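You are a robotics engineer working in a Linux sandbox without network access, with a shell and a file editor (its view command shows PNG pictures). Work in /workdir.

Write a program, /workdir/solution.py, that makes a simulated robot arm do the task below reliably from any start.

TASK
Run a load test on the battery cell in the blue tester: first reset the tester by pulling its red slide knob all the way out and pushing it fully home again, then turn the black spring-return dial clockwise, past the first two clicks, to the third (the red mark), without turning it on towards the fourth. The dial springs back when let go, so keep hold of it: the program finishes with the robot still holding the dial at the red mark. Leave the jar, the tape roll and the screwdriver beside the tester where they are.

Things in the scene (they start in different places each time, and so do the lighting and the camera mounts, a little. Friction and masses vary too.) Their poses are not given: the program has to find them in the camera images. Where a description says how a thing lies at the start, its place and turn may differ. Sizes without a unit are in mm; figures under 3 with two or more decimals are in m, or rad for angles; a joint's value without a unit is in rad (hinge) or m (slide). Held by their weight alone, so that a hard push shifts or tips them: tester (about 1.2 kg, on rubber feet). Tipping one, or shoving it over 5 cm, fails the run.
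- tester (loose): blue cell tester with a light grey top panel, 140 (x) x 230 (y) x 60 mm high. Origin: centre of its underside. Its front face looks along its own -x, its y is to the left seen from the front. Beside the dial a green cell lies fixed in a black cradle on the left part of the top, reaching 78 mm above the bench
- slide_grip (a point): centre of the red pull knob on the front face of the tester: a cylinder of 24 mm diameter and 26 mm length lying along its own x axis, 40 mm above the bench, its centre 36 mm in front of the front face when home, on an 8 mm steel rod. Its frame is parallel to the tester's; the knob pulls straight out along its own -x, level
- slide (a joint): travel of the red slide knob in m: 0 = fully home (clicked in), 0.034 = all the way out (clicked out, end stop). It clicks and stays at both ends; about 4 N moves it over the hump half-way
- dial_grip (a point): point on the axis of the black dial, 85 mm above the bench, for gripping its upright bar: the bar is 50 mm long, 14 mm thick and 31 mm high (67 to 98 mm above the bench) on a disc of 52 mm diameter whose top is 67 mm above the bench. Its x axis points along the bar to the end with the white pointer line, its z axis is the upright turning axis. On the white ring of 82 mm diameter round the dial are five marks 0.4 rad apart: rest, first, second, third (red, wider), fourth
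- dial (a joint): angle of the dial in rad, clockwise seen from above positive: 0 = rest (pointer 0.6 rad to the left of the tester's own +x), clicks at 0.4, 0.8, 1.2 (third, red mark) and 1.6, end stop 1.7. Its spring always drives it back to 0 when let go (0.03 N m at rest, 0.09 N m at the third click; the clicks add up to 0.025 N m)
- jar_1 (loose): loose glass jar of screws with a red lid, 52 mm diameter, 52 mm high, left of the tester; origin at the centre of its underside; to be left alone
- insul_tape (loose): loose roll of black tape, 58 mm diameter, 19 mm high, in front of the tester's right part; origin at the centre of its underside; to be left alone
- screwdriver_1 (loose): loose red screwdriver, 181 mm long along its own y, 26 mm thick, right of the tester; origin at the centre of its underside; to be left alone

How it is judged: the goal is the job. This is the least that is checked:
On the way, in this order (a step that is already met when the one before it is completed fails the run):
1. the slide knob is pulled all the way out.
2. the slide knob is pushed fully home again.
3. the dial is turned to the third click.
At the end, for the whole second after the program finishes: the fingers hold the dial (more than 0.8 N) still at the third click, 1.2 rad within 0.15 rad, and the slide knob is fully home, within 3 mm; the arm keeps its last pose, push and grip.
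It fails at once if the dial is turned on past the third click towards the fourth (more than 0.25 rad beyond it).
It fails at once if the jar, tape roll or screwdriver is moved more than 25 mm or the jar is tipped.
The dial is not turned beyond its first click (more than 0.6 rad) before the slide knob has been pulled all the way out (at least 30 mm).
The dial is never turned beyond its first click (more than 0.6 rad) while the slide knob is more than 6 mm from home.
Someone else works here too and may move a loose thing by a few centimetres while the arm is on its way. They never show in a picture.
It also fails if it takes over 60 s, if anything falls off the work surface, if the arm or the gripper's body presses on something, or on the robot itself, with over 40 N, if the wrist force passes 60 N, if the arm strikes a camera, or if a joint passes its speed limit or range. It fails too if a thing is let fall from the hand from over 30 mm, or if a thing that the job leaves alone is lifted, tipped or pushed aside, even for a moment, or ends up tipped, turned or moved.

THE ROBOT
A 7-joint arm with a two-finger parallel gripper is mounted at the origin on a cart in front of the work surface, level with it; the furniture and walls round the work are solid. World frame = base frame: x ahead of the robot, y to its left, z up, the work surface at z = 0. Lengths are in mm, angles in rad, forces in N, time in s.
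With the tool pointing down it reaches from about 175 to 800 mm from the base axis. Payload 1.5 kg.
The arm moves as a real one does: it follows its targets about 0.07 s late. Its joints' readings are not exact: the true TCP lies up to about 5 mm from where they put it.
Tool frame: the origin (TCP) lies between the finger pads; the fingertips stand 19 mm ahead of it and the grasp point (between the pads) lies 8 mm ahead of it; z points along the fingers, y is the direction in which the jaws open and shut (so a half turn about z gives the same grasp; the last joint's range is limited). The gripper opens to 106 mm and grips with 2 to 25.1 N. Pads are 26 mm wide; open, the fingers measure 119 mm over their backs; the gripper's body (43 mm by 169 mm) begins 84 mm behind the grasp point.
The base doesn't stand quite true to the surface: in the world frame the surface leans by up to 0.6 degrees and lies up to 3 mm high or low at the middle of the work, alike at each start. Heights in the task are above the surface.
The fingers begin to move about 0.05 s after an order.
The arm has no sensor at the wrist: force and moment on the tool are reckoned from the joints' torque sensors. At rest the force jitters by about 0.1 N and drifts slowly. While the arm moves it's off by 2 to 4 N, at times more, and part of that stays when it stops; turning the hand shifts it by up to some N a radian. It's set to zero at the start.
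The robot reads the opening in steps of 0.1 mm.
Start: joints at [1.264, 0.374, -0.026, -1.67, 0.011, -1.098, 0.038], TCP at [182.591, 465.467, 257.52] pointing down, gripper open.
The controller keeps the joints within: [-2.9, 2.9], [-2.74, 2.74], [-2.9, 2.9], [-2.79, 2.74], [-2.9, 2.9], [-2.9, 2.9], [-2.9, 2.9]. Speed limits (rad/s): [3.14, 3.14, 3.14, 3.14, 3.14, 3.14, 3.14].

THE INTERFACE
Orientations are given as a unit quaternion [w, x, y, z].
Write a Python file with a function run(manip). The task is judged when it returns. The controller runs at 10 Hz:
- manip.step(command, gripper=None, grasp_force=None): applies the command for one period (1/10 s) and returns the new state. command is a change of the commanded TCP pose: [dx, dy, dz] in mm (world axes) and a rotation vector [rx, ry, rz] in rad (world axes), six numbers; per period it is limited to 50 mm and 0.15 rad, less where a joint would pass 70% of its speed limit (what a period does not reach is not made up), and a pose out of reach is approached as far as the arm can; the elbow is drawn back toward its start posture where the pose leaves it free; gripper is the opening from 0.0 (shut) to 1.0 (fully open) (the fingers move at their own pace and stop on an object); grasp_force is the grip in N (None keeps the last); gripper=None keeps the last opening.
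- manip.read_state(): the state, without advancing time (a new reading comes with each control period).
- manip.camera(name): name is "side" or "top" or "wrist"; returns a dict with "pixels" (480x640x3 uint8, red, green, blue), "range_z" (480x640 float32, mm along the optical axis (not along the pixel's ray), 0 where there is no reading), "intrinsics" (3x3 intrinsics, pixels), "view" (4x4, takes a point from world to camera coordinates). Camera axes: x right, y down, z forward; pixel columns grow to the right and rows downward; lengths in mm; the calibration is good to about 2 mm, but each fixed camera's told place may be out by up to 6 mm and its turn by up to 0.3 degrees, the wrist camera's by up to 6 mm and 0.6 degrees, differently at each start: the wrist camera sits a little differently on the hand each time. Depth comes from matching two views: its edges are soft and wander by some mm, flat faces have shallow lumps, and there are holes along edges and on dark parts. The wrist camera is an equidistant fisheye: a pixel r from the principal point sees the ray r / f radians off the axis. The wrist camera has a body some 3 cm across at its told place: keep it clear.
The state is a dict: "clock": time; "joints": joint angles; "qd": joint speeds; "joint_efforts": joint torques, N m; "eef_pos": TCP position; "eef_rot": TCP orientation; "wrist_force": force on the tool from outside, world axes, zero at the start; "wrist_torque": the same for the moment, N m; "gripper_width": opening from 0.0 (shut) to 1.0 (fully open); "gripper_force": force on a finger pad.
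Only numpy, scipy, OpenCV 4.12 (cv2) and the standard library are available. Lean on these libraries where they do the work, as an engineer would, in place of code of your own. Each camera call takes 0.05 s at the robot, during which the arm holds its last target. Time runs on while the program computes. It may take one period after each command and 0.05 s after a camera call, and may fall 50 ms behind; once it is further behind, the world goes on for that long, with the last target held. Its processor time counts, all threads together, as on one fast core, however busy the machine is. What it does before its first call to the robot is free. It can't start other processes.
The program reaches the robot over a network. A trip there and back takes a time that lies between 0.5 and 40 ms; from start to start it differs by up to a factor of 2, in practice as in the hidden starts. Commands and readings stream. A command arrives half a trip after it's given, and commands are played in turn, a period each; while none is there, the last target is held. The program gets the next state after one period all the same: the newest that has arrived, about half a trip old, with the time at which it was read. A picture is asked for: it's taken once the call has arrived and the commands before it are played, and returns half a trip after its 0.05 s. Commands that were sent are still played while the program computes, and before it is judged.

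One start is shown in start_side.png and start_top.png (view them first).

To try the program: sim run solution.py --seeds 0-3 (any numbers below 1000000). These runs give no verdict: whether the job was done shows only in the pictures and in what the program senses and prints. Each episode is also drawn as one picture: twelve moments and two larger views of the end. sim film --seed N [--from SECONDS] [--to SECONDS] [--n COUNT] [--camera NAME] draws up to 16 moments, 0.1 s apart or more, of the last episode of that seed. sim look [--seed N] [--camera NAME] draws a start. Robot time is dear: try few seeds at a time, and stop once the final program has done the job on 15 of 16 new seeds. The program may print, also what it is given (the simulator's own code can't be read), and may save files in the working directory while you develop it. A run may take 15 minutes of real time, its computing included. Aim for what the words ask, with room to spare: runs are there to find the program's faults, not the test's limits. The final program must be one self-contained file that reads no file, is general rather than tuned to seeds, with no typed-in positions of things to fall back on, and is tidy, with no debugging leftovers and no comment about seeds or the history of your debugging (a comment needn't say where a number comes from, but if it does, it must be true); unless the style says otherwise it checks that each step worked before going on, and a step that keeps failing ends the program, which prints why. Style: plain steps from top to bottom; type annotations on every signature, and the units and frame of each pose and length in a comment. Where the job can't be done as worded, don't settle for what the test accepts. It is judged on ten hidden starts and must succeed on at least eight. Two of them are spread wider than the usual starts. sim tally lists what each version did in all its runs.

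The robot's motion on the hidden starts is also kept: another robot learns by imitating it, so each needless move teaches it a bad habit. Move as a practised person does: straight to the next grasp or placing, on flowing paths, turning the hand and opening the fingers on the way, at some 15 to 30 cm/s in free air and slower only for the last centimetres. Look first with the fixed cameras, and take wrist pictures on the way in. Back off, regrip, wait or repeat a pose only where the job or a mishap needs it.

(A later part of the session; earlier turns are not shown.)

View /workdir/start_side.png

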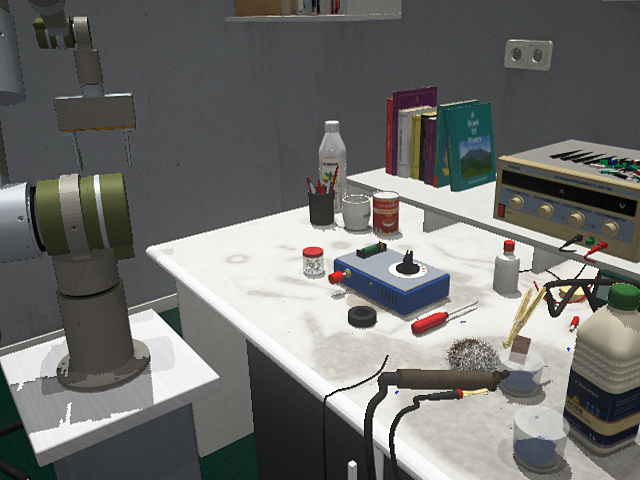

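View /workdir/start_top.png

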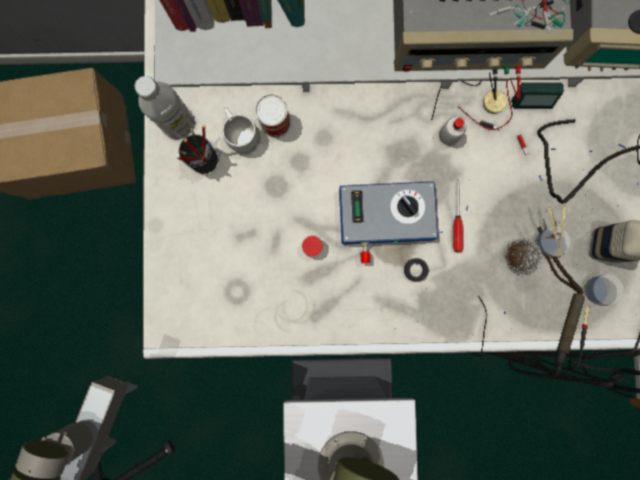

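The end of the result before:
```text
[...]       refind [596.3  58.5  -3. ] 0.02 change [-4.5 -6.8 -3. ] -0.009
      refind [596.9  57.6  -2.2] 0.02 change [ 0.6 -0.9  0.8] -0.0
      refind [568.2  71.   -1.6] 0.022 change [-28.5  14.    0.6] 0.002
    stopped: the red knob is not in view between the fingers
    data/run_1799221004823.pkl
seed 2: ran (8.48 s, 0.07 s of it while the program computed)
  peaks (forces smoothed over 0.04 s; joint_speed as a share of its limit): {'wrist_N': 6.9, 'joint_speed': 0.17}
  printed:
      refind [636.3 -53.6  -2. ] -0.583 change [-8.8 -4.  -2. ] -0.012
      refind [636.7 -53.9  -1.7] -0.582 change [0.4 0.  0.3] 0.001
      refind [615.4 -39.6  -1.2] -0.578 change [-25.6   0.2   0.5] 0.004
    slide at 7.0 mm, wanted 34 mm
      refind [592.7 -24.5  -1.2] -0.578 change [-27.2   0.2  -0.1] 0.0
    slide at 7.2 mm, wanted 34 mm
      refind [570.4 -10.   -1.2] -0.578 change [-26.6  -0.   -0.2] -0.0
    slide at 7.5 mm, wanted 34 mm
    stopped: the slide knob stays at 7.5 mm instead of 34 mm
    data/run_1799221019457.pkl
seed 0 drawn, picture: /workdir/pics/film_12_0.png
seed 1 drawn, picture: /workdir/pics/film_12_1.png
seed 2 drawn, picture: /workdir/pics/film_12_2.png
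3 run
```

```bash
cd /workdir; cat > l.py <<'E'
import pickle,sys,numpy as np,cv2
from scipy.spatial.transform import Rotation as R
np.set_printoptions(suppress=True,linewidth=200,precision=2,floatmode='fixed',sign=' ')
d=pickle.load(open(sys.argv[1],'rb'));a=float(sys.argv[2]);b=float(sys.argv[3])
for c,g,s in d['log']:
    M=R.from_quat(s['eef_rot'],scalar_first=True).as_matrix()
    if a<=s['clock']<=b: print('%.2f'%s['clock'],c[[0,1,2,5]],s['eef_pos'],'%.3f'%np.arctan2(M[1,0],M[0,0]),'Ft',s['wrist_force']@M,'Mz %.2f w %.1f g %.1f'%(s['wrist_torque'][2],s['gripper_width']*106,s['gripper_force']))
ims=[p[1]['pixels'][...,::-1] for p in d['pics'][2:]];ims+=[ims[0]*0]*(-len(ims)%3)
cv2.imwrite('a.png',np.vstack([np.hstack(ims[i:i+3]) for i in range(0,len(ims),3)]))
E
python3 l.py data/run_1799221004823.pkl 3 9; python3 l.py data/run_1799221019457.pkl 3 9
```

View /workdir/a.png

View /workdir/pics/film_12_1.png

```text
3.00 [  0.05   0.04 -10.10  -0.00] [ 490.50  115.58   89.45] 0.021 Ft [-5.25 -0.99  0.49] Mz -0.03 w 42.0 g 0.0
3.10 [ 0.08  0.05 -9.66 -0.00] [ 490.25  115.27   79.00] 0.021 Ft [-4.81 -1.82 -0.51] Mz 0.02 w 42.0 g 0.0
3.20 [ 0.09  0.06 -8.82 -0.00] [ 490.33  115.02   69.57] 0.020 Ft [-3.58 -1.47 -0.60] Mz 0.00 w 42.0 g 0.0
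3.30 [ 0.09  0.06 -7.57 -0.00] [ 490.41  114.91   61.23] 0.020 Ft [-4.16 -0.67 -0.26] Mz -0.02 w 42.0 g 0.0
3.40 [ 0.08  0.05 -5.91 -0.00] [ 490.48  114.85   54.37] 0.020 Ft [-4.70 -1.27 -0.94] Mz -0.01 w 42.0 g 0.0
3.50 [ 0.05  0.04 -3.85 -0.00] [ 490.53  114.83   49.37] 0.020 Ft [-3.58 -1.97  0.20] Mz 0.06 w 42.0 g 0.0
3.60 [ 0.02  0.01 -1.37 -0.00] [ 490.55  114.83   46.63] 0.020 Ft [-2.83 -2.38  0.46] Mz 0.12 w 42.0 g 0.0
3.70 [-0.86  0.31 -0.00  0.00] [ 490.55  114.80   45.97] 0.019 Ft [-2.81 -2.14  0.46] Mz 0.10 w 37.2 g 0.0
3.80 [ 0.00  0.00  0.00  0.00] [ 489.38  114.85   45.52] 0.019 Ft [-2.88 -2.42  2.30] Mz 0.13 w 23.6 g 15.0
3.90 [-1.46 -0.03  0.00  0.00] [ 489.30  114.84   45.57] 0.019 Ft [-2.43 -2.52  3.46] Mz 0.13 w 23.6 g 15.0
4.00 [-3.85 -0.08  0.00  0.00] [ 487.45  114.80   45.62] 0.019 Ft [-1.29 -2.38  5.46] Mz 0.12 w 23.6 g 15.0
4.10 [-5.44 -0.11  0.00  0.00] [ 483.53  114.42   45.79] 0.021 Ft [-0.25 -2.79  7.60] Mz 0.25 w 23.6 g 15.0
4.20 [-6.24 -0.12  0.00  0.00] [ 476.81  114.55   45.99] 0.022 Ft [-0.99 -1.49  6.64] Mz 0.16 w 23.6 g 15.0
4.30 [-6.24 -0.12  0.00  0.00] [ 469.94  114.78   46.06] 0.022 Ft [-1.95 -2.20  6.11] Mz 0.21 w 23.6 g 15.0
4.40 [-5.44 -0.11  0.00  0.00] [ 464.22  114.74   46.30] 0.022 Ft [-2.48 -1.95  6.90] Mz 0.19 w 23.6 g 15.0
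4.50 [-3.85 -0.08  0.00  0.00] [ 459.04  114.76   46.29] 0.021 Ft [-2.28 -0.63  6.50] Mz 0.08 w 23.6 g 15.0
4.60 [-1.46 -0.03  0.00  0.00] [ 456.19  114.72   46.30] 0.020 Ft [-2.57 -0.98  6.86] Mz 0.10 w 23.6 g 15.0
4.70 [ 0.00  0.00  0.00  0.00] [ 455.83  114.73   46.33] 0.021 Ft [-2.54 -0.19  6.73] Mz 0.09 w 23.6 g 15.0
4.86 [ 0.00  0.00  0.00  0.00] [ 455.77  114.76   46.17] 0.021 Ft [-2.37 -0.51  6.40] Mz 0.09 w 23.6 g 15.0
4.96 [ 0.00  0.00  0.00  0.00] [ 455.77  114.76   46.15] 0.020 Ft [-2.54 -0.49  6.36] Mz 0.09 w 23.6 g 15.0
5.06 [ 0.00  0.00  0.00  0.00] [ 455.77  114.75   46.16] 0.020 Ft [-2.32 -0.67  6.10] Mz 0.09 w 23.6 g 15.0
3.02 [  6.54  -8.17 -12.93  -0.00] [ 570.47   73.93  149.51] -0.573 Ft [-0.04  2.74  1.14] Mz 0.02 w 42.0 g 0.0
3.12 [  4.74  -6.65 -13.50  -0.00] [ 575.83   64.13  135.47] -0.579 Ft [-0.01  2.81  0.48] Mz 0.00 w 42.0 g 0.0
3.23 [  2.88  -4.47 -12.93  -0.00] [ 580.83   59.45  122.50] -0.581 Ft [ 0.12  2.12 -0.58] Mz -0.00 w 42.0 g 0.0
3.33 [  0.97  -1.64 -11.23  -0.00] [ 582.91   55.87  110.44] -0.583 Ft [ 0.82  2.26 -1.37] Mz 0.04 w 42.0 g 0.0
3.48 [ -0.02  -0.05 -10.14   0.00] [ 583.63   56.01  101.08] -0.582 Ft [ 0.98  1.88 -2.27] Mz 0.10 w 42.0 g 0.0
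3.58 [ -0.05  -0.14 -10.15   0.00] [ 583.16   56.23   90.47] -0.581 Ft [ 0.70  2.20 -2.10] Mz 0.10 w 42.0 g 0.0
3.68 [-0.07 -0.19 -9.74  0.00] [ 582.34   55.85   79.47] -0.582 Ft [ 0.51  2.65 -1.14] Mz 0.06 w 42.0 g 0.0
3.78 [-0.08 -0.22 -8.91  0.00] [ 582.46   55.36   70.17] -0.582 Ft [-0.92  2.11 -1.59] Mz -0.04 w 42.0 g 0.0
3.88 [-0.08 -0.22 -7.66  0.00] [ 582.26   54.96   61.70] -0.582 Ft [-0.97  1.99 -1.78] Mz -0.07 w 42.0 g 0.0
3.98 [-0.07 -0.19 -5.99  0.00] [ 582.17   54.70   54.76] -0.582 Ft [-0.83  1.90 -1.27] Mz -0.03 w 42.0 g 0.0
4.08 [-0.05 -0.14 -3.90  0.00] [ 582.07   54.48   49.69] -0.582 Ft [ 0.35  1.90 -1.44] Mz 0.04 w 42.0 g 0.0
4.18 [-0.02 -0.05 -1.39  0.00] [ 582.01   54.36   46.91] -0.582 Ft [-0.05  2.51 -2.05] Mz 0.02 w 42.0 g 0.0
4.28 [-0.85  0.33 -0.00  0.00] [ 581.99   54.26   46.06] -0.582 Ft [ 0.57  1.77 -2.47] Mz 0.03 w 37.2 g 0.0
4.38 [ 0.00  0.00  0.00  0.00] [ 580.88   54.94   45.60] -0.581 Ft [ 1.35  1.50 -0.75] Mz 0.13 w 23.6 g 15.0
4.48 [-1.22  0.80  0.00  0.00] [ 580.82   54.96   45.62] -0.581 Ft [ 2.07  0.74  0.27] Mz 0.13 w 23.6 g 15.0
4.58 [-3.22  2.12  0.00  0.00] [ 579.23   55.96   45.67] -0.582 Ft [ 2.42 -0.27  1.08] Mz 0.11 w 23.6 g 15.0
4.68 [-4.55  2.99  0.00  0.00] [ 575.63   57.28   45.83] -0.580 Ft [ 4.14  1.27  2.78] Mz 0.26 w 23.6 g 15.0
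4.78 [-5.22  3.43  0.00  0.00] [ 570.68   59.97   46.31] -0.580 Ft [ 5.18  0.84  4.41] Mz 0.33 w 23.6 g 15.0
4.88 [-5.22  3.43  0.00  0.00] [ 564.92   64.38   46.45] -0.582 Ft [ 5.06  0.94  4.01] Mz 0.35 w 23.6 g 15.0
4.98 [-4.55  2.99  0.00  0.00] [ 559.45   68.65   46.41] -0.582 Ft [ 3.56  1.49  4.88] Mz 0.24 w 23.6 g 15.0
5.08 [-3.22  2.12  0.00  0.00] [ 555.61   71.48   46.57] -0.581 Ft [ 3.33  1.16  5.41] Mz 0.21 w 23.6 g 15.0
5.18 [-1.22  0.80  0.00  0.00] [ 553.16   73.28   46.58] -0.581 Ft [ 3.01  1.54  5.23] Mz 0.21 w 23.6 g 15.0
5.28 [ 0.00  0.00  0.00  0.00] [ 552.77   73.61   46.56] -0.581 Ft [ 3.39  2.33  4.64] Mz 0.17 w 23.6 g 15.0
5.43 [-1.68  1.09  0.00  0.00] [ 552.60   73.71   46.40] -0.581 Ft [ 3.68  1.81  4.71] Mz 0.16 w 23.6 g 15.0
5.53 [-4.19  2.73  0.00  0.00] [ 550.26   74.92   46.50] -0.581 Ft [ 3.37  1.67  5.07] Mz 0.21 w 23.6 g 15.0
5.63 [-5.44  3.55  0.00  0.00] [ 544.99   78.13   46.56] -0.582 Ft [ 2.89  2.11  4.83] Mz 0.19 w 23.6 g 15.0
5.73 [-5.44  3.55  0.00  0.00] [ 538.90   82.43   46.54] -0.582 Ft [ 3.09  2.52  4.32] Mz 0.23 w 23.6 g 15.0
5.83 [-4.19  2.73  0.00  0.00] [ 533.83   85.95   46.62] -0.582 Ft [ 2.24  2.76  3.53] Mz 0.16 w 23.6 g 15.0
5.93 [-1.68  1.09  0.00  0.00] [ 530.57   88.24   46.64] -0.581 Ft [ 0.95  2.65  3.81] Mz 0.09 w 23.6 g 15.0
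6.03 [ 0.00  0.00  0.00  0.00] [ 530.04   88.64   46.60] -0.581 Ft [ 1.30  2.15  3.81] Mz 0.10 w 23.6 g 15.0
6.18 [-1.66  1.08  0.00  0.00] [ 529.97   88.67   46.39] -0.581 Ft [ 2.27  1.95  4.24] Mz 0.10 w 23.6 g 15.0
6.28 [-4.15  2.71  0.00  0.00] [ 527.95   89.33   46.57] -0.581 Ft [ 3.95  2.12  4.92] Mz 0.26 w 23.6 g 15.0
6.38 [-5.39  3.52  0.00  0.00] [ 522.58   92.61   46.59] -0.582 Ft [ 3.73  2.53  5.28] Mz 0.29 w 23.6 g 15.0
6.48 [-5.39  3.52  0.00  0.00] [ 516.52   96.80   46.58] -0.581 Ft [ 1.66  3.15  5.89] Mz 0.11 w 23.6 g 15.0
6.58 [-4.15  2.71  0.00  0.00] [ 511.46  100.37   46.63] -0.581 Ft [ 1.67  3.20  5.83] Mz 0.14 w 23.6 g 15.0
6.68 [-1.66  1.08  0.00  0.00] [ 508.15  102.79   46.63] -0.581 Ft [ 0.92  2.88  5.86] Mz 0.10 w 23.6 g 15.0
6.78 [ 0.00  0.00  0.00  0.00] [ 507.57  103.29   46.57] -0.582 Ft [ 1.87  2.68  5.91] Mz 0.15 w 23.6 g 15.0
6.93 [ 0.00  0.00  0.00  0.00] [ 507.56  103.32   46.42] -0.581 Ft [ 1.80  2.70  5.53] Mz 0.14 w 23.6 g 15.0
7.03 [ 0.00  0.00  0.00  0.00] [ 507.66  103.24   46.38] -0.581 Ft [ 1.53  2.59  5.67] Mz 0.13 w 23.6 g 15.0
7.13 [ 0.00  0.00  0.00  0.00] [ 507.80  103.14   46.42] -0.581 Ft [ 1.51  2.66  5.66] Mz 0.13 w 23.6 g 15.0
```

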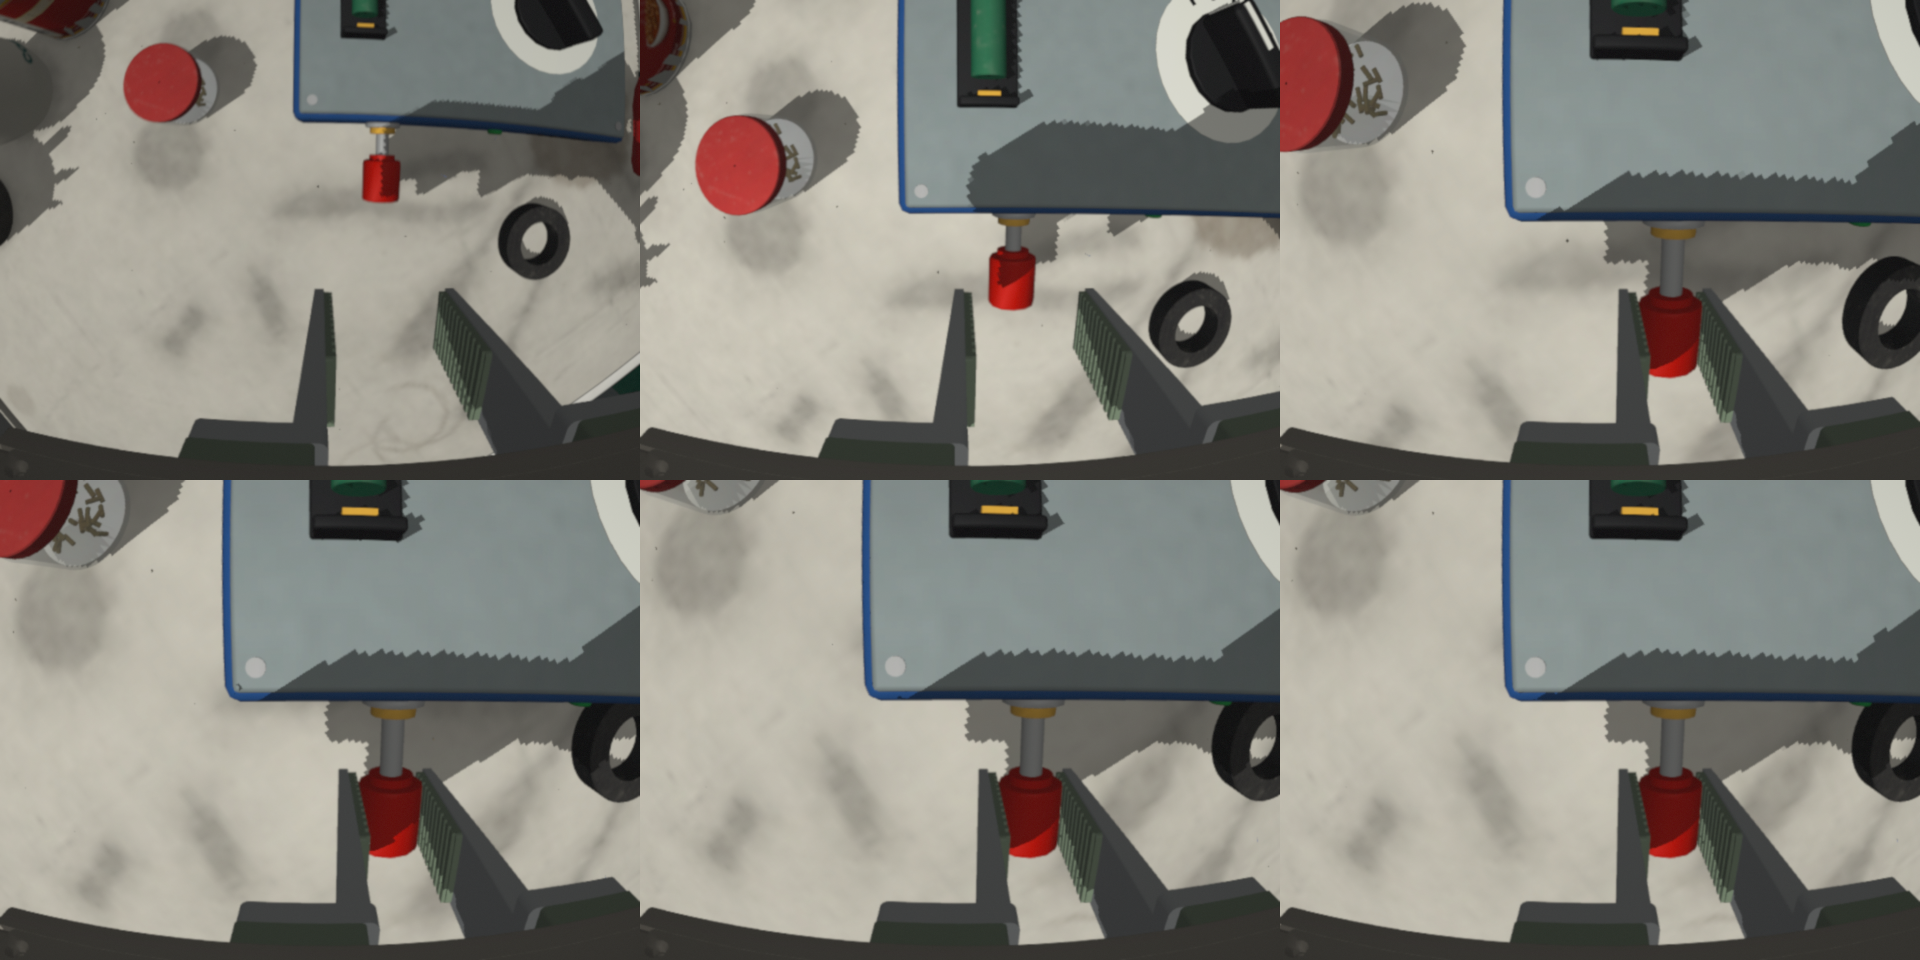

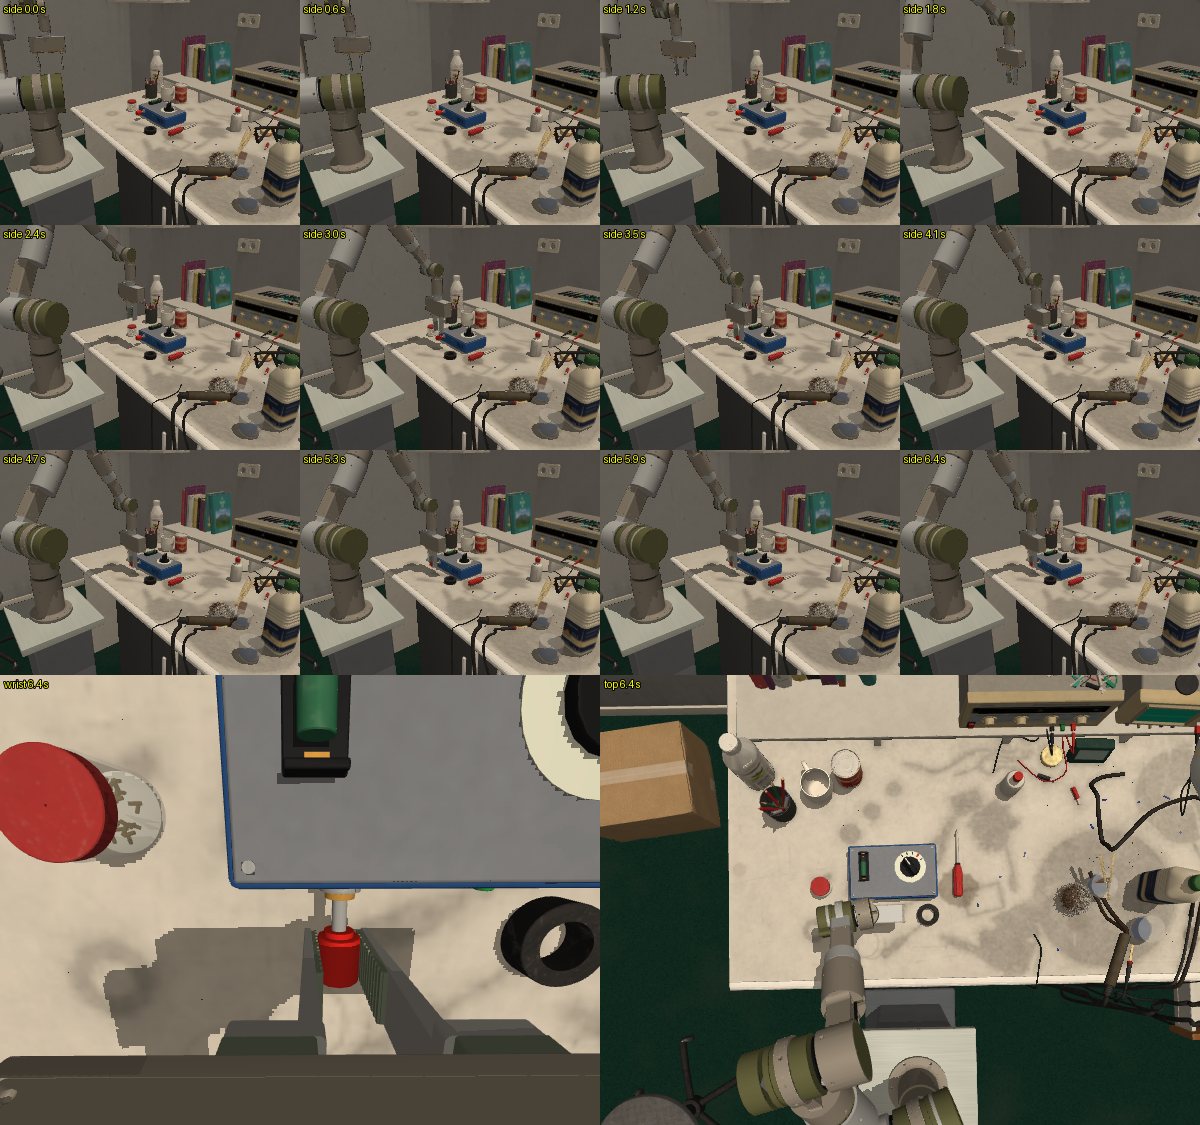

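```bash
cd /workdir; cat > exp.py <<'E'

def work_slide(arm, tester, knob, start, end):
    yaw=heading(tester);u=np.array([np.cos(yaw),np.sin(yaw),0,0]);dn=np.array([0,0,-1.,0])
    def rep(tag):
        nonlocal tester
        arm.step(AT_REST);p=arm.look();tester=_rf(p,tester)
        try: sp=slide_position(p,tester,knob)
        except StepFailed: sp=None
        print(tag,'t %.2f'%arm.state['clock'],tester[:3,3].round(1),'pitch,roll',tester[2,:2].round(4),'slide',sp,'Fz %.1f'%arm.state['wrist_force'][2])
    arm.release(KNOB);arm.step(AT_REST);rep('open')
    arm.move(arm.target-34*u,45);rep('free out');arm.move(arm.target+34*u,45);rep('free in')
    arm.close_on(KNOB);rep('closed')
    for i in range(3):
        arm.move(arm.target+dn*.5,45);rep('sunk')
    arm.move(arm.target-34*u,45);rep('out');arm.move(arm.target+34*u,45);rep('in')
    arm.release(KNOB);arm.step(AT_REST);rep('open')
    raise StepFailed('exp')
E
cat solution.py tail.py exp.py > dev.py; sim run dev.py --seeds 1-2; for f in $(ls data/run* | tail -2); do python3 l.py $f 3.5 20; done
```

```text
seed 1: ran (11.67 s, 0.1 s of it while the program computed)
  peaks (forces smoothed over 0.04 s; joint_speed as a share of its limit): {'wrist_N': 11.34, 'joint_speed': 0.17}
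  printed:
      refind [596.3  58.5  -3. ] 0.02 change [-4.5 -6.8 -3. ] -0.009
      refind [596.9  57.6  -2.2] 0.02 change [ 0.6 -0.9  0.8] -0.0
    open t 4.10 [596.6  56.5  -1.9] pitch,roll [-0.0004  0.0056] slide -1.0 Fz -1.2
    free out t 5.06 [596.   70.5  -2.3] pitch,roll [-0.0071  0.0057] slide None Fz 0.8
    free in t 6.01 [596.5  56.6  -1.9] pitch,roll [0.0005 0.0053] slide -1.0 Fz 0.8
    closed t 6.36 [596.6  56.5  -1.9] pitch,roll [0.0001 0.0066] slide -1.0 Fz -0.4
    sunk t 6.81 [596.6  56.5  -1.9] pitch,roll [0.0009 0.0063] slide -1.0 Fz 0.0
    sunk t 7.26 [596.6  56.5  -1.9] pitch,roll [0.001  0.0062] slide -1.0 Fz 4.3
    sunk t 7.71 [597.1  70.5  -1.8] pitch,roll [0.0021 0.0059] slide None Fz 8.8
    out t 8.66 [596.1  72.4  -2.1] pitch,roll [-0.0018  0.0051] slide None Fz 6.7
    in t 9.61 [597.1  70.5  -1.8] pitch,roll [0.002  0.0056] slide None Fz 8.4
    open t 9.97 [597.   68.5  -1.8] pitch,roll [0.0006 0.0062] slide -5.0 Fz -0.7
    stopped: exp
    data/run_1799221111273.pkl
seed 2: ran (12.32 s, 0.16 s of it while the program computed)
  peaks (forces smoothed over 0.04 s; joint_speed as a share of its limit): {'wrist_N': 10.08, 'joint_speed': 0.17}
  printed:
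      refind [636.3 -53.7  -2. ] -0.582 change [-8.7 -4.  -2. ] -0.012
      refind [636.6 -53.9  -1.7] -0.582 change [0.3 0.  0.3] 0.0
    open t 4.77 [636.8 -54.2  -1.5] pitch,roll [0.0006 0.0006] slide -0.75 Fz 2.5
    free out t 5.72 [636.  -54.   -1.8] pitch,roll [-0.0035  0.0004] slide -1.25 Fz 1.4
    free in t 6.67 [636.  -54.1  -1.5] pitch,roll [-0.0008  0.0003] slide -1.25 Fz -0.3
    closed t 7.02 [636.1 -54.   -1.5] pitch,roll [-0.0009  0.0003] slide -1.25 Fz -1.3
    sunk t 7.47 [636.7 -54.1  -1.5] pitch,roll [-0.      0.0005] slide -0.75 Fz -1.0
    sunk t 7.92 [636.7 -54.1  -1.5] pitch,roll [0.0004 0.0002] slide -0.75 Fz 2.1
    sunk t 8.37 [625.1 -46.4  -1.5] pitch,roll [0.0004 0.0004] slide -14.75 Fz 6.0
    out t 9.32 [636.1 -54.   -1.7] pitch,roll [-0.001  -0.0007] slide 32.5 Fz 4.5
    in t 10.28 [636.  -54.   -1.5] pitch,roll [0.0001 0.0001] slide 0.0 Fz 5.6
    open t 10.62 [636.  -54.   -1.5] pitch,roll [-0.0006  0.0004] slide -0.75 Fz -1.4
    stopped: exp
    data/run_1799221116354.pkl
seed 1 drawn, picture: /workdir/pics/film_14_1.png
seed 2 drawn, picture: /workdir/pics/film_14_2.png
2 run
3.50 [ 0.05  0.04 -3.85 -0.00] [ 490.53  114.83   49.37] 0.020 Ft [-3.58 -1.97  0.20] Mz 0.06 w 42.0 g 0.0
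3.60 [ 0.02  0.01 -1.37 -0.00] [ 490.55  114.83   46.63] 0.020 Ft [-2.83 -2.38  0.46] Mz 0.12 w 42.0 g 0.0
3.70 [-0.86  0.31 -0.00  0.00] [ 490.55  114.80   45.97] 0.019 Ft [-2.81 -2.14  0.46] Mz 0.10 w 37.2 g 0.0
3.80 [ 0.00  0.00  0.00  0.00] [ 489.38  114.85   45.52] 0.019 Ft [-2.88 -2.42  2.30] Mz 0.13 w 23.6 g 15.0
3.90 [ 0.00  0.00  0.00  0.00] [ 489.53  115.09   45.72] 0.020 Ft [-3.57 -3.05  0.87] Mz 0.15 w 28.5 g 0.0
4.00 [ 0.00  0.00  0.00  0.00] [ 489.89  115.32   46.08] 0.020 Ft [-3.25 -3.07  0.84] Mz 0.15 w 40.1 g 0.0
4.10 [ 0.00  0.00  0.00  0.00] [ 489.80  115.17   46.12] 0.020 Ft [-3.53 -3.10  1.23] Mz 0.17 w 41.8 g 0.0
4.26 [-1.46 -0.03  0.00  0.00] [ 489.43  115.14   46.13] 0.020 Ft [-3.15 -2.83  0.96] Mz 0.15 w 42.0 g 0.0
4.36 [-3.85 -0.08  0.00  0.00] [ 486.97  115.02   46.10] 0.019 Ft [-3.81 -3.59  1.69] Mz 0.19 w 42.0 g 0.0
4.46 [-5.44 -0.11  0.00  0.00] [ 482.39  114.25   46.20] 0.018 Ft [-3.94 -1.75  1.30] Mz 0.06 w 42.0 g 0.0
4.56 [-6.24 -0.12  0.00  0.00] [ 476.45  114.24   46.30] 0.018 Ft [-3.67 -1.90  1.83] Mz 0.04 w 42.0 g 0.0
4.66 [-6.24 -0.12  0.00  0.00] [ 470.09  114.40   46.37] 0.019 Ft [-4.31 -0.99  0.84] Mz -0.03 w 42.0 g 0.0
4.76 [-5.44 -0.11  0.00  0.00] [ 464.11  114.40   46.41] 0.020 Ft [-3.96 -1.57  0.22] Mz 0.03 w 42.0 g 0.0
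4.86 [-3.85 -0.08  0.00  0.00] [ 459.26  114.47   46.41] 0.020 Ft [-3.30 -1.24 -0.62] Mz 0.02 w 42.0 g 0.0
4.96 [-1.46 -0.03  0.00  0.00] [ 456.32  114.63   46.36] 0.019 Ft [-3.82 -0.58 -0.37] Mz -0.03 w 42.0 g 0.0
5.06 [ 0.00  0.00  0.00  0.00] [ 455.70  114.76   46.30] 0.020 Ft [-3.44 -0.55 -0.76] Mz -0.03 w 42.0 g 0.0
5.21 [ 1.46  0.03  0.00  0.00] [ 455.89  115.08   46.15] 0.021 Ft [-3.18 -0.96 -1.10] Mz 0.01 w 42.0 g 0.0
5.31 [ 3.85  0.08  0.00  0.00] [ 457.71  114.66   46.48] 0.020 Ft [-4.05 -1.52 -1.21] Mz 0.05 w 42.0 g 0.0
5.41 [ 5.44  0.11  0.00  0.00] [ 463.17  114.85   46.59] 0.020 Ft [-4.13 -0.62 -1.71] Mz -0.03 w 42.0 g 0.0
5.51 [ 6.24  0.12  0.00  0.00] [ 469.11  114.80   46.31] 0.020 Ft [-4.38 -0.55 -1.23] Mz -0.07 w 42.0 g 0.0
5.61 [ 6.24  0.12  0.00  0.00] [ 475.54  114.82   46.14] 0.020 Ft [-4.88 -1.01 -0.80] Mz -0.05 w 42.0 g 0.0
5.71 [ 5.44  0.11  0.00  0.00] [ 481.54  114.88   46.04] 0.019 Ft [-4.84 -0.62 -0.63] Mz -0.06 w 42.0 g 0.0
5.81 [ 3.85  0.08  0.00  0.00] [ 486.36  114.95   46.00] 0.019 Ft [-4.64  0.12 -0.88] Mz -0.11 w 42.0 g 0.0
5.91 [ 1.46  0.03  0.00  0.00] [ 489.22  115.00   45.99] 0.019 Ft [-4.74 -0.67 -0.68] Mz -0.07 w 42.0 g 0.0
6.01 [ 0.00  0.00  0.00  0.00] [ 489.79  115.07   46.04] 0.020 Ft [-5.46 -0.65 -0.79] Mz -0.10 w 42.0 g 0.0
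6.16 [-0.10  0.07 -0.00  0.00] [ 489.77  115.29   45.92] 0.020 Ft [-5.40 -0.53 -0.82] Mz -0.08 w 37.2 g 0.0
6.26 [ 0.00  0.00  0.00  0.00] [ 489.92  115.16   45.80] 0.019 Ft [-5.70 -0.66 -0.65] Mz -0.09 w 23.6 g 15.0
6.36 [ 0.00  0.00  0.00  0.00] [ 489.92  115.16   45.84] 0.019 Ft [-5.55 -0.65  0.45] Mz -0.12 w 23.6 g 15.0
6.51 [ 0.00  0.00 -0.13  0.00] [ 489.91  115.15   45.86] 0.019 Ft [-5.05 -0.43  1.09] Mz -0.11 w 23.6 g 15.0
6.61 [ 0.00  0.00 -0.24  0.00] [ 489.91  115.15   45.85] 0.019 Ft [-5.14 -0.52  0.86] Mz -0.11 w 23.6 g 15.0
6.71 [ 0.00  0.00 -0.13  0.00] [ 489.91  115.15   45.83] 0.019 Ft [-5.36 -0.62  0.11] Mz -0.11 w 23.6 g 15.0
6.81 [ 0.00  0.00  0.00  0.00] [ 489.90  115.15   45.82] 0.019 Ft [-5.13 -0.64 -0.02] Mz -0.12 w 23.6 g 15.0
6.96 [ 0.00  0.00 -0.13  0.00] [ 489.90  115.15   45.81] 0.020 Ft [-5.21 -0.64 -0.64] Mz -0.14 w 23.6 g 15.0
7.06 [ 0.00  0.00 -0.24  0.00] [ 489.90  115.15   45.77] 0.020 Ft [-5.40 -0.56 -1.82] Mz -0.12 w 23.6 g 15.0
7.16 [ 0.00  0.00 -0.13  0.00] [ 489.89  115.16   45.72] 0.020 Ft [-5.75 -0.45 -3.06] Mz -0.12 w 23.6 g 15.0
7.26 [ 0.00  0.00  0.00  0.00] [ 489.89  115.16   45.69] 0.020 Ft [-6.08 -0.48 -4.29] Mz -0.13 w 23.6 g 15.0
7.41 [ 0.00  0.00 -0.13  0.00] [ 490.00  115.15   45.65] 0.020 Ft [-6.19 -0.26 -5.62] Mz -0.13 w 23.6 g 15.0
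7.51 [ 0.00  0.00 -0.24  0.00] [ 490.11  115.16   45.60] 0.020 Ft [-6.73 -0.41 -6.92] Mz -0.15 w 23.6 g 15.0
7.61 [ 0.00  0.00 -0.13  0.00] [ 490.10  115.16   45.56] 0.020 Ft [-6.94 -0.68 -8.11] Mz -0.14 w 23.6 g 15.0
7.71 [ 0.00  0.00  0.00  0.00] [ 490.10  115.16   45.53] 0.020 Ft [-6.90 -0.70 -8.84] Mz -0.15 w 23.6 g 15.0
7.86 [-1.46 -0.03  0.00  0.00] [ 490.08  115.15   45.55] 0.020 Ft [-5.87 -0.33 -7.81] Mz -0.15 w 23.6 g 15.0
7.96 [-3.85 -0.08  0.00  0.00] [ 489.28  115.10   45.59] 0.020 Ft [-3.59 -0.59 -6.36] Mz -0.14 w 23.6 g 15.0
8.06 [-5.44 -0.11  0.00  0.00] [ 485.80  115.06   45.62] 0.020 Ft [-1.51 -0.65 -5.19] Mz -0.14 w 23.6 g 15.0
8.16 [-6.24 -0.12  0.00  0.00] [ 479.81  114.99   45.57] 0.020 Ft [ 0.87 -0.81 -5.28] Mz -0.07 w 23.6 g 15.0
8.26 [-6.24 -0.12  0.00  0.00] [ 470.02  114.87   45.34] 0.020 Ft [-4.84 -1.23 -9.22] Mz -0.09 w 23.6 g 15.0
8.36 [-5.44 -0.11  0.00  0.00] [ 460.95  114.78   45.01] 0.020 Ft [ -6.51   0.38 -10.54] Mz -0.21 w 23.6 g 15.0
8.46 [-3.85 -0.08  0.00  0.00] [ 457.76  114.72   45.21] 0.020 Ft [-4.92 -0.20 -8.43] Mz -0.16 w 23.6 g 15.0
8.56 [-1.46 -0.03  0.00  0.00] [ 455.97  114.69   45.26] 0.020 Ft [-3.29  0.21 -7.05] Mz -0.15 w 23.6 g 15.0
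8.66 [ 0.00  0.00  0.00  0.00] [ 455.99  114.68   45.35] 0.020 Ft [-2.82 -0.01 -6.69] Mz -0.14 w 23.6 g 15.0
8.81 [ 1.46  0.03  0.00  0.00] [ 455.98  114.68   45.34] 0.020 Ft [-2.82 -0.47 -6.72] Mz -0.13 w 23.6 g 15.0
8.91 [ 3.85  0.08  0.00  0.00] [ 456.12  114.69   45.41] 0.020 Ft [-5.80 -0.65 -8.01] Mz -0.14 w 23.6 g 15.0
9.01 [ 5.44  0.11  0.00  0.00] [ 459.33  114.74   45.38] 0.020 Ft [-6.83 -1.15 -8.66] Mz -0.10 w 23.6 g 15.0
9.11 [ 6.24  0.12  0.00  0.00] [ 463.87  114.82   45.33] 0.020 Ft [ -8.63  -0.06 -10.86] Mz -0.19 w 23.6 g 15.0
9.21 [ 6.24  0.12  0.00  0.00] [ 470.90  114.92   45.40] 0.020 Ft [ -6.77  -0.19 -10.84] Mz -0.15 w 23.6 g 15.0
9.31 [ 5.44  0.11  0.00  0.00] [ 481.02  115.03   45.61] 0.020 Ft [-1.37 -1.59 -3.84] Mz -0.02 w 23.6 g 15.0
9.41 [ 3.85  0.08  0.00  0.00] [ 485.60  115.10   45.55] 0.020 Ft [-2.95 -1.31 -6.39] Mz -0.05 w 23.6 g 15.0
9.51 [ 1.46  0.03  0.00  0.00] [ 488.16  115.13   45.52] 0.020 Ft [-3.04 -0.81 -7.84] Mz -0.05 w 23.6 g 15.0
9.61 [ 0.00  0.00  0.00  0.00] [ 488.51  115.14   45.52] 0.020 Ft [-3.47 -1.16 -8.40] Mz -0.05 w 23.6 g 15.0
9.77 [ 0.00  0.00  0.00  0.00] [ 486.89  115.43   44.39] 0.021 Ft [-4.88 -0.89 -1.11] Mz -0.03 w 28.5 g 0.0
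9.87 [ 0.00  0.00  0.00  0.00] [ 487.19  116.12   43.94] 0.022 Ft [-4.55 -0.58 -0.28] Mz -0.07 w 40.1 g 0.0
9.97 [ 0.00  0.00  0.00  0.00] [ 486.73  115.15   43.50] 0.021 Ft [-5.61 -0.23  0.73] Mz -0.11 w 41.8 g 0.0
10.12 [ 0.00  0.00  0.00  0.00] [ 488.35  115.21   43.97] 0.020 Ft [-4.99 -0.30  0.28] Mz -0.10 w 42.0 g 0.0
10.22 [ 0.00  0.00  0.00  0.00] [ 488.82  115.12   44.15] 0.020 Ft [-4.28 -0.08  0.34] Mz -0.12 w 42.0 g 0.0
10.32 [ 0.00  0.00  0.00  0.00] [ 488.99  115.11   44.13] 0.020 Ft [-4.68 -0.04  0.08] Mz -0.10 w 42.0 g 0.0
3.57 [ -0.02  -0.05 -10.14   0.00] [ 583.64   56.01  100.90] -0.581 Ft [ 0.22  2.08 -2.35] Mz 0.04 w 42.0 g 0.0
3.67 [ -0.05  -0.13 -10.13   0.00] [ 583.18   56.22   90.31] -0.581 Ft [ 0.13  2.73 -0.87] Mz 0.04 w 42.0 g 0.0
3.77 [-0.07 -0.19 -9.72  0.00] [ 582.36   55.85   79.33] -0.582 Ft [-1.18  2.59 -1.31] Mz -0.05 w 42.0 g 0.0
3.87 [-0.08 -0.22 -8.88  0.00] [ 582.48   55.36   70.05] -0.582 Ft [-1.11  2.10 -1.75] Mz -0.07 w 42.0 g 0.0
3.97 [-0.08 -0.22 -7.63  0.00] [ 582.27   54.96   61.61] -0.582 Ft [-0.87  2.26 -1.35] Mz -0.02 w 42.0 g 0.0
4.07 [-0.07 -0.19 -5.97  0.00] [ 582.19   54.72   54.70] -0.582 Ft [ 0.50  1.73 -1.13] Mz 0.05 w 42.0 g 0.0
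4.17 [-0.05 -0.13 -3.88  0.00] [ 582.09   54.49   49.65] -0.582 Ft [-0.12  2.71 -1.40] Mz 0.03 w 42.0 g 0.0
4.27 [-0.02 -0.05 -1.39  0.00] [ 582.02   54.38   46.88] -0.582 Ft [-0.02  2.02 -1.74] Mz 0.02 w 42.0 g 0.0
4.37 [-0.85  0.32 -0.00  0.00] [ 582.00   54.28   46.04] -0.582 Ft [ 0.87  1.65 -2.29] Mz 0.06 w 37.2 g 0.0
4.47 [ 0.00  0.00  0.00  0.00] [ 580.89   54.94   45.57] -0.581 Ft [ 0.76  0.61 -0.74] Mz 0.06 w 23.6 g 15.0
4.57 [ 0.00  0.00  0.00  0.00] [ 580.92   54.69   45.83] -0.582 Ft [ 0.62  0.38 -2.74] Mz 0.04 w 28.5 g 0.0
4.67 [ 0.00  0.00  0.00  0.00] [ 581.51   54.57   46.49] -0.582 Ft [ 0.67  0.34 -2.67] Mz 0.04 w 40.1 g 0.0
4.77 [ 0.00  0.00  0.00  0.00] [ 581.29   54.69   46.41] -0.582 Ft [ 0.64  0.20 -2.50] Mz 0.06 w 41.8 g 0.0
4.92 [-1.22  0.80  0.00  0.00] [ 580.97   54.71   46.42] -0.583 Ft [ 1.20  0.27 -2.47] Mz 0.08 w 42.0 g 0.0
5.02 [-3.22  2.12  0.00  0.00] [ 578.91   55.89   46.34] -0.583 Ft [ 0.58 -0.54 -1.71] Mz 0.04 w 42.0 g 0.0
5.12 [-4.55  2.99  0.00  0.00] [ 575.05   57.67   46.48] -0.584 Ft [ 0.96  0.91 -1.17] Mz 0.07 w 42.0 g 0.0
5.22 [-5.21  3.43  0.00  0.00] [ 570.11   61.63   46.55] -0.583 Ft [ 0.12  1.91 -1.58] Mz 0.04 w 42.0 g 0.0
5.32 [-5.21  3.43  0.00  0.00] [ 564.79   65.57   46.61] -0.582 Ft [-0.25  1.40 -0.94] Mz -0.02 w 42.0 g 0.0
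5.42 [-4.55  2.99  0.00  0.00] [ 559.79   69.02   46.65] -0.582 Ft [-1.80  1.85 -1.95] Mz -0.09 w 42.0 g 0.0
5.52 [-3.22  2.12  0.00  0.00] [ 555.75   71.83   46.65] -0.581 Ft [-1.89  2.11 -1.43] Mz -0.10 w 42.0 g 0.0
5.62 [-1.22  0.80  0.00  0.00] [ 553.36   73.45   46.63] -0.581 Ft [-1.93  2.24 -1.28] Mz -0.10 w 42.0 g 0.0
5.72 [ 0.00  0.00  0.00  0.00] [ 552.81   73.72   46.57] -0.581 Ft [-1.47  2.45 -1.43] Mz -0.08 w 42.0 g 0.0
5.87 [ 1.22 -0.80  0.00  0.00] [ 553.12   73.91   46.37] -0.581 Ft [-1.53  2.39 -1.82] Mz -0.08 w 42.0 g 0.0
5.97 [ 3.22 -2.12  0.00  0.00] [ 554.19   72.22   46.52] -0.581 Ft [-2.69  2.17 -1.67] Mz -0.14 w 42.0 g 0.0
6.07 [ 4.55 -2.99  0.00  0.00] [ 559.15   69.39   47.07] -0.582 Ft [-2.32  1.71 -1.10] Mz -0.16 w 42.0 g 0.0
6.17 [ 5.21 -3.43  0.00  0.00] [ 563.97   65.88   46.67] -0.583 Ft [-1.76  1.47 -0.81] Mz -0.12 w 42.0 g 0.0
6.27 [ 5.21 -3.43  0.00  0.00] [ 569.35   62.22   46.46] -0.583 Ft [-0.10  1.80 -0.11] Mz -0.01 w 42.0 g 0.0
6.37 [ 4.55 -2.99  0.00  0.00] [ 574.36   58.84   46.33] -0.583 Ft [ 0.42  2.19  0.48] Mz 0.06 w 42.0 g 0.0
6.47 [ 3.22 -2.12  0.00  0.00] [ 578.38   56.17   46.27] -0.583 Ft [-0.96  2.54  0.44] Mz -0.06 w 42.0 g 0.0
6.57 [ 1.22 -0.80  0.00  0.00] [ 580.78   54.62   46.26] -0.583 Ft [-0.96  2.92  0.56] Mz -0.07 w 42.0 g 0.0
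6.67 [ 0.00  0.00  0.00  0.00] [ 581.29   54.52   46.28] -0.582 Ft [-1.24  2.92  0.34] Mz -0.08 w 42.0 g 0.0
6.82 [-0.12  0.18 -0.00 -0.00] [ 581.36   55.14   46.09] -0.581 Ft [-0.89  2.46  0.39] Mz -0.03 w 37.2 g 0.0
6.92 [ 0.00  0.00  0.00  0.00] [ 581.35   54.98   46.05] -0.580 Ft [-0.83  2.98  0.87] Mz 0.01 w 23.6 g 15.0
7.02 [ 0.00  0.00  0.00  0.00] [ 581.35   54.98   46.08] -0.581 Ft [-0.65  2.98  1.31] Mz 0.00 w 23.6 g 15.0
7.17 [ 0.00  0.00 -0.13  0.00] [ 581.34   54.98   46.10] -0.581 Ft [-0.51  2.84  2.21] Mz 0.02 w 23.6 g 15.0
7.27 [ 0.00  0.00 -0.24  0.00] [ 581.34   54.98   46.10] -0.581 Ft [-0.79  2.76  1.70] Mz 0.01 w 23.6 g 15.0
7.37 [ 0.00  0.00 -0.13  0.00] [ 581.33   54.99   46.08] -0.581 Ft [-1.01  2.76  1.23] Mz 0.02 w 23.6 g 15.0
7.47 [ 0.00  0.00  0.00  0.00] [ 581.33   54.99   46.07] -0.582 Ft [-1.05  2.70  1.01] Mz -0.01 w 23.6 g 15.0
7.62 [ 0.00  0.00 -0.13  0.00] [ 581.33   54.99   46.06] -0.582 Ft [-0.93  2.81  0.73] Mz 0.02 w 23.6 g 15.0
7.72 [ 0.00  0.00 -0.24  0.00] [ 581.33   54.99   46.03] -0.582 Ft [-1.24  2.64 -0.15] Mz 0.02 w 23.6 g 15.0
7.82 [ 0.00  0.00 -0.13  0.00] [ 581.33   55.00   45.99] -0.582 Ft [-1.62  2.69 -1.44] Mz 0.01 w 23.6 g 15.0
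7.92 [ 0.00  0.00  0.00  0.00] [ 581.39   54.96   45.97] -0.582 Ft [-1.80  3.03 -2.12] Mz 0.03 w 23.6 g 15.0
8.07 [ 0.00  0.00 -0.13  0.00] [ 581.45   54.92   45.93] -0.582 Ft [-1.97  2.84 -3.30] Mz 0.04 w 23.6 g 15.0
8.17 [ 0.00  0.00 -0.24  0.00] [ 581.45   54.93   45.88] -0.582 Ft [-2.22  3.13 -4.98] Mz 0.03 w 23.6 g 15.0
8.27 [ 0.00  0.00 -0.13  0.00] [ 581.45   54.93   45.85] -0.582 Ft [-2.79  3.08 -5.92] Mz 0.02 w 23.6 g 15.0
8.37 [ 0.00  0.00  0.00  0.00] [ 581.45   54.93   45.85] -0.582 Ft [-2.80  3.12 -6.01] Mz 0.02 w 23.6 g 15.0
8.52 [-1.22  0.80  0.00  0.00] [ 581.43   54.93   45.86] -0.582 Ft [-1.70  3.04 -5.25] Mz 0.04 w 23.6 g 15.0
8.62 [-3.22  2.12  0.00  0.00] [ 581.04   55.13   45.91] -0.583 Ft [ 0.48  2.70 -3.26] Mz 0.09 w 23.6 g 15.0
8.72 [-4.55  2.99  0.00  0.00] [ 577.51   57.42   45.89] -0.582 Ft [ 2.31  2.90 -2.71] Mz 0.10 w 23.6 g 15.0
8.82 [-5.21  3.43  0.00  0.00] [ 572.62   60.60   45.86] -0.582 Ft [ 4.82  2.63 -2.66] Mz 0.19 w 23.6 g 15.0
8.92 [-5.21  3.43  0.00  0.00] [ 564.65   65.84   45.70] -0.582 Ft [ 0.71  2.15 -7.14] Mz 0.23 w 23.6 g 15.0
9.02 [-4.55  2.99  0.00  0.00] [ 557.03   70.87   45.53] -0.582 Ft [-2.61  3.25 -9.02] Mz 0.09 w 23.6 g 15.0
9.12 [-3.22  2.12  0.00  0.00] [ 554.39   72.54   45.66] -0.582 Ft [-0.85  2.12 -7.42] Mz 0.07 w 23.6 g 15.0
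9.22 [-1.22  0.80  0.00  0.00] [ 552.88   73.51   45.65] -0.582 Ft [ 1.59  3.59 -5.19] Mz 0.11 w 23.6 g 15.0
9.32 [ 0.00  0.00  0.00  0.00] [ 552.87   73.49   45.71] -0.582 Ft [ 2.22  3.36 -4.49] Mz 0.12 w 23.6 g 15.0
9.47 [ 1.22 -0.80  0.00  0.00] [ 552.87   73.47   45.70] -0.582 Ft [ 1.53  2.70 -5.06] Mz 0.13 w 23.6 g 15.0
9.57 [ 3.22 -2.12  0.00  0.00] [ 552.97   73.42   45.72] -0.582 Ft [-1.46  3.16 -5.95] Mz 0.09 w 23.6 g 15.0
9.68 [ 4.55 -2.99  0.00  0.00] [ 555.59   71.76   45.69] -0.582 Ft [-3.54  2.47 -8.07] Mz 0.05 w 23.6 g 15.0
9.78 [ 5.21 -3.43  0.00  0.00] [ 559.53   69.23   45.66] -0.582 Ft [-5.13  2.92 -9.42] Mz 0.03 w 23.6 g 15.0
9.88 [ 5.21 -3.43  0.00  0.00] [ 565.27   65.49   45.72] -0.582 Ft [-3.85  2.90 -6.82] Mz -0.01 w 23.6 g 15.0
9.97 [ 4.55 -2.99  0.00  0.00] [ 573.46   60.09   45.89] -0.582 Ft [ 2.71  2.80 -2.53] Mz 0.12 w 23.6 g 15.0
10.07 [ 3.22 -2.12  0.00  0.00] [ 577.76   57.31   45.86] -0.582 Ft [ 0.69  2.12 -4.09] Mz 0.07 w 23.6 g 15.0
10.18 [ 1.22 -0.80  0.00  0.00] [ 579.92   55.91   45.82] -0.583 Ft [ 0.05  1.89 -5.46] Mz 0.09 w 23.6 g 15.0
10.28 [ 0.00  0.00  0.00  0.00] [ 580.17   55.76   45.81] -0.582 Ft [-0.27  2.44 -5.60] Mz 0.08 w 23.6 g 15.0
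10.43 [ 0.00  0.00  0.00  0.00] [ 578.72   56.20   44.55] -0.585 Ft [-0.47  2.77  1.25] Mz 0.02 w 28.5 g 0.0
10.53 [ 0.00  0.00  0.00  0.00] [ 578.68   56.69   43.66] -0.583 Ft [-0.35  2.59  1.43] Mz -0.01 w 40.1 g 0.0
10.62 [ 0.00  0.00  0.00  0.00] [ 578.61   55.56   43.43] -0.584 Ft [-0.20  2.77  1.43] Mz 0.01 w 41.8 g 0.0
10.78 [ 0.00  0.00  0.00  0.00] [ 579.80   55.17   43.88] -0.583 Ft [ 0.07  2.22  1.27] Mz 0.02 w 42.0 g 0.0
10.88 [ 0.00  0.00  0.00  0.00] [ 580.00   55.01   43.93] -0.583 Ft [-0.13  2.84  1.64] Mz 0.01 w 42.0 g 0.0
10.97 [ 0.00  0.00  0.00  0.00] [ 580.45   54.93   44.23] -0.582 Ft [ 0.54  2.81  1.38] Mz 0.06 w 42.0 g 0.0
```

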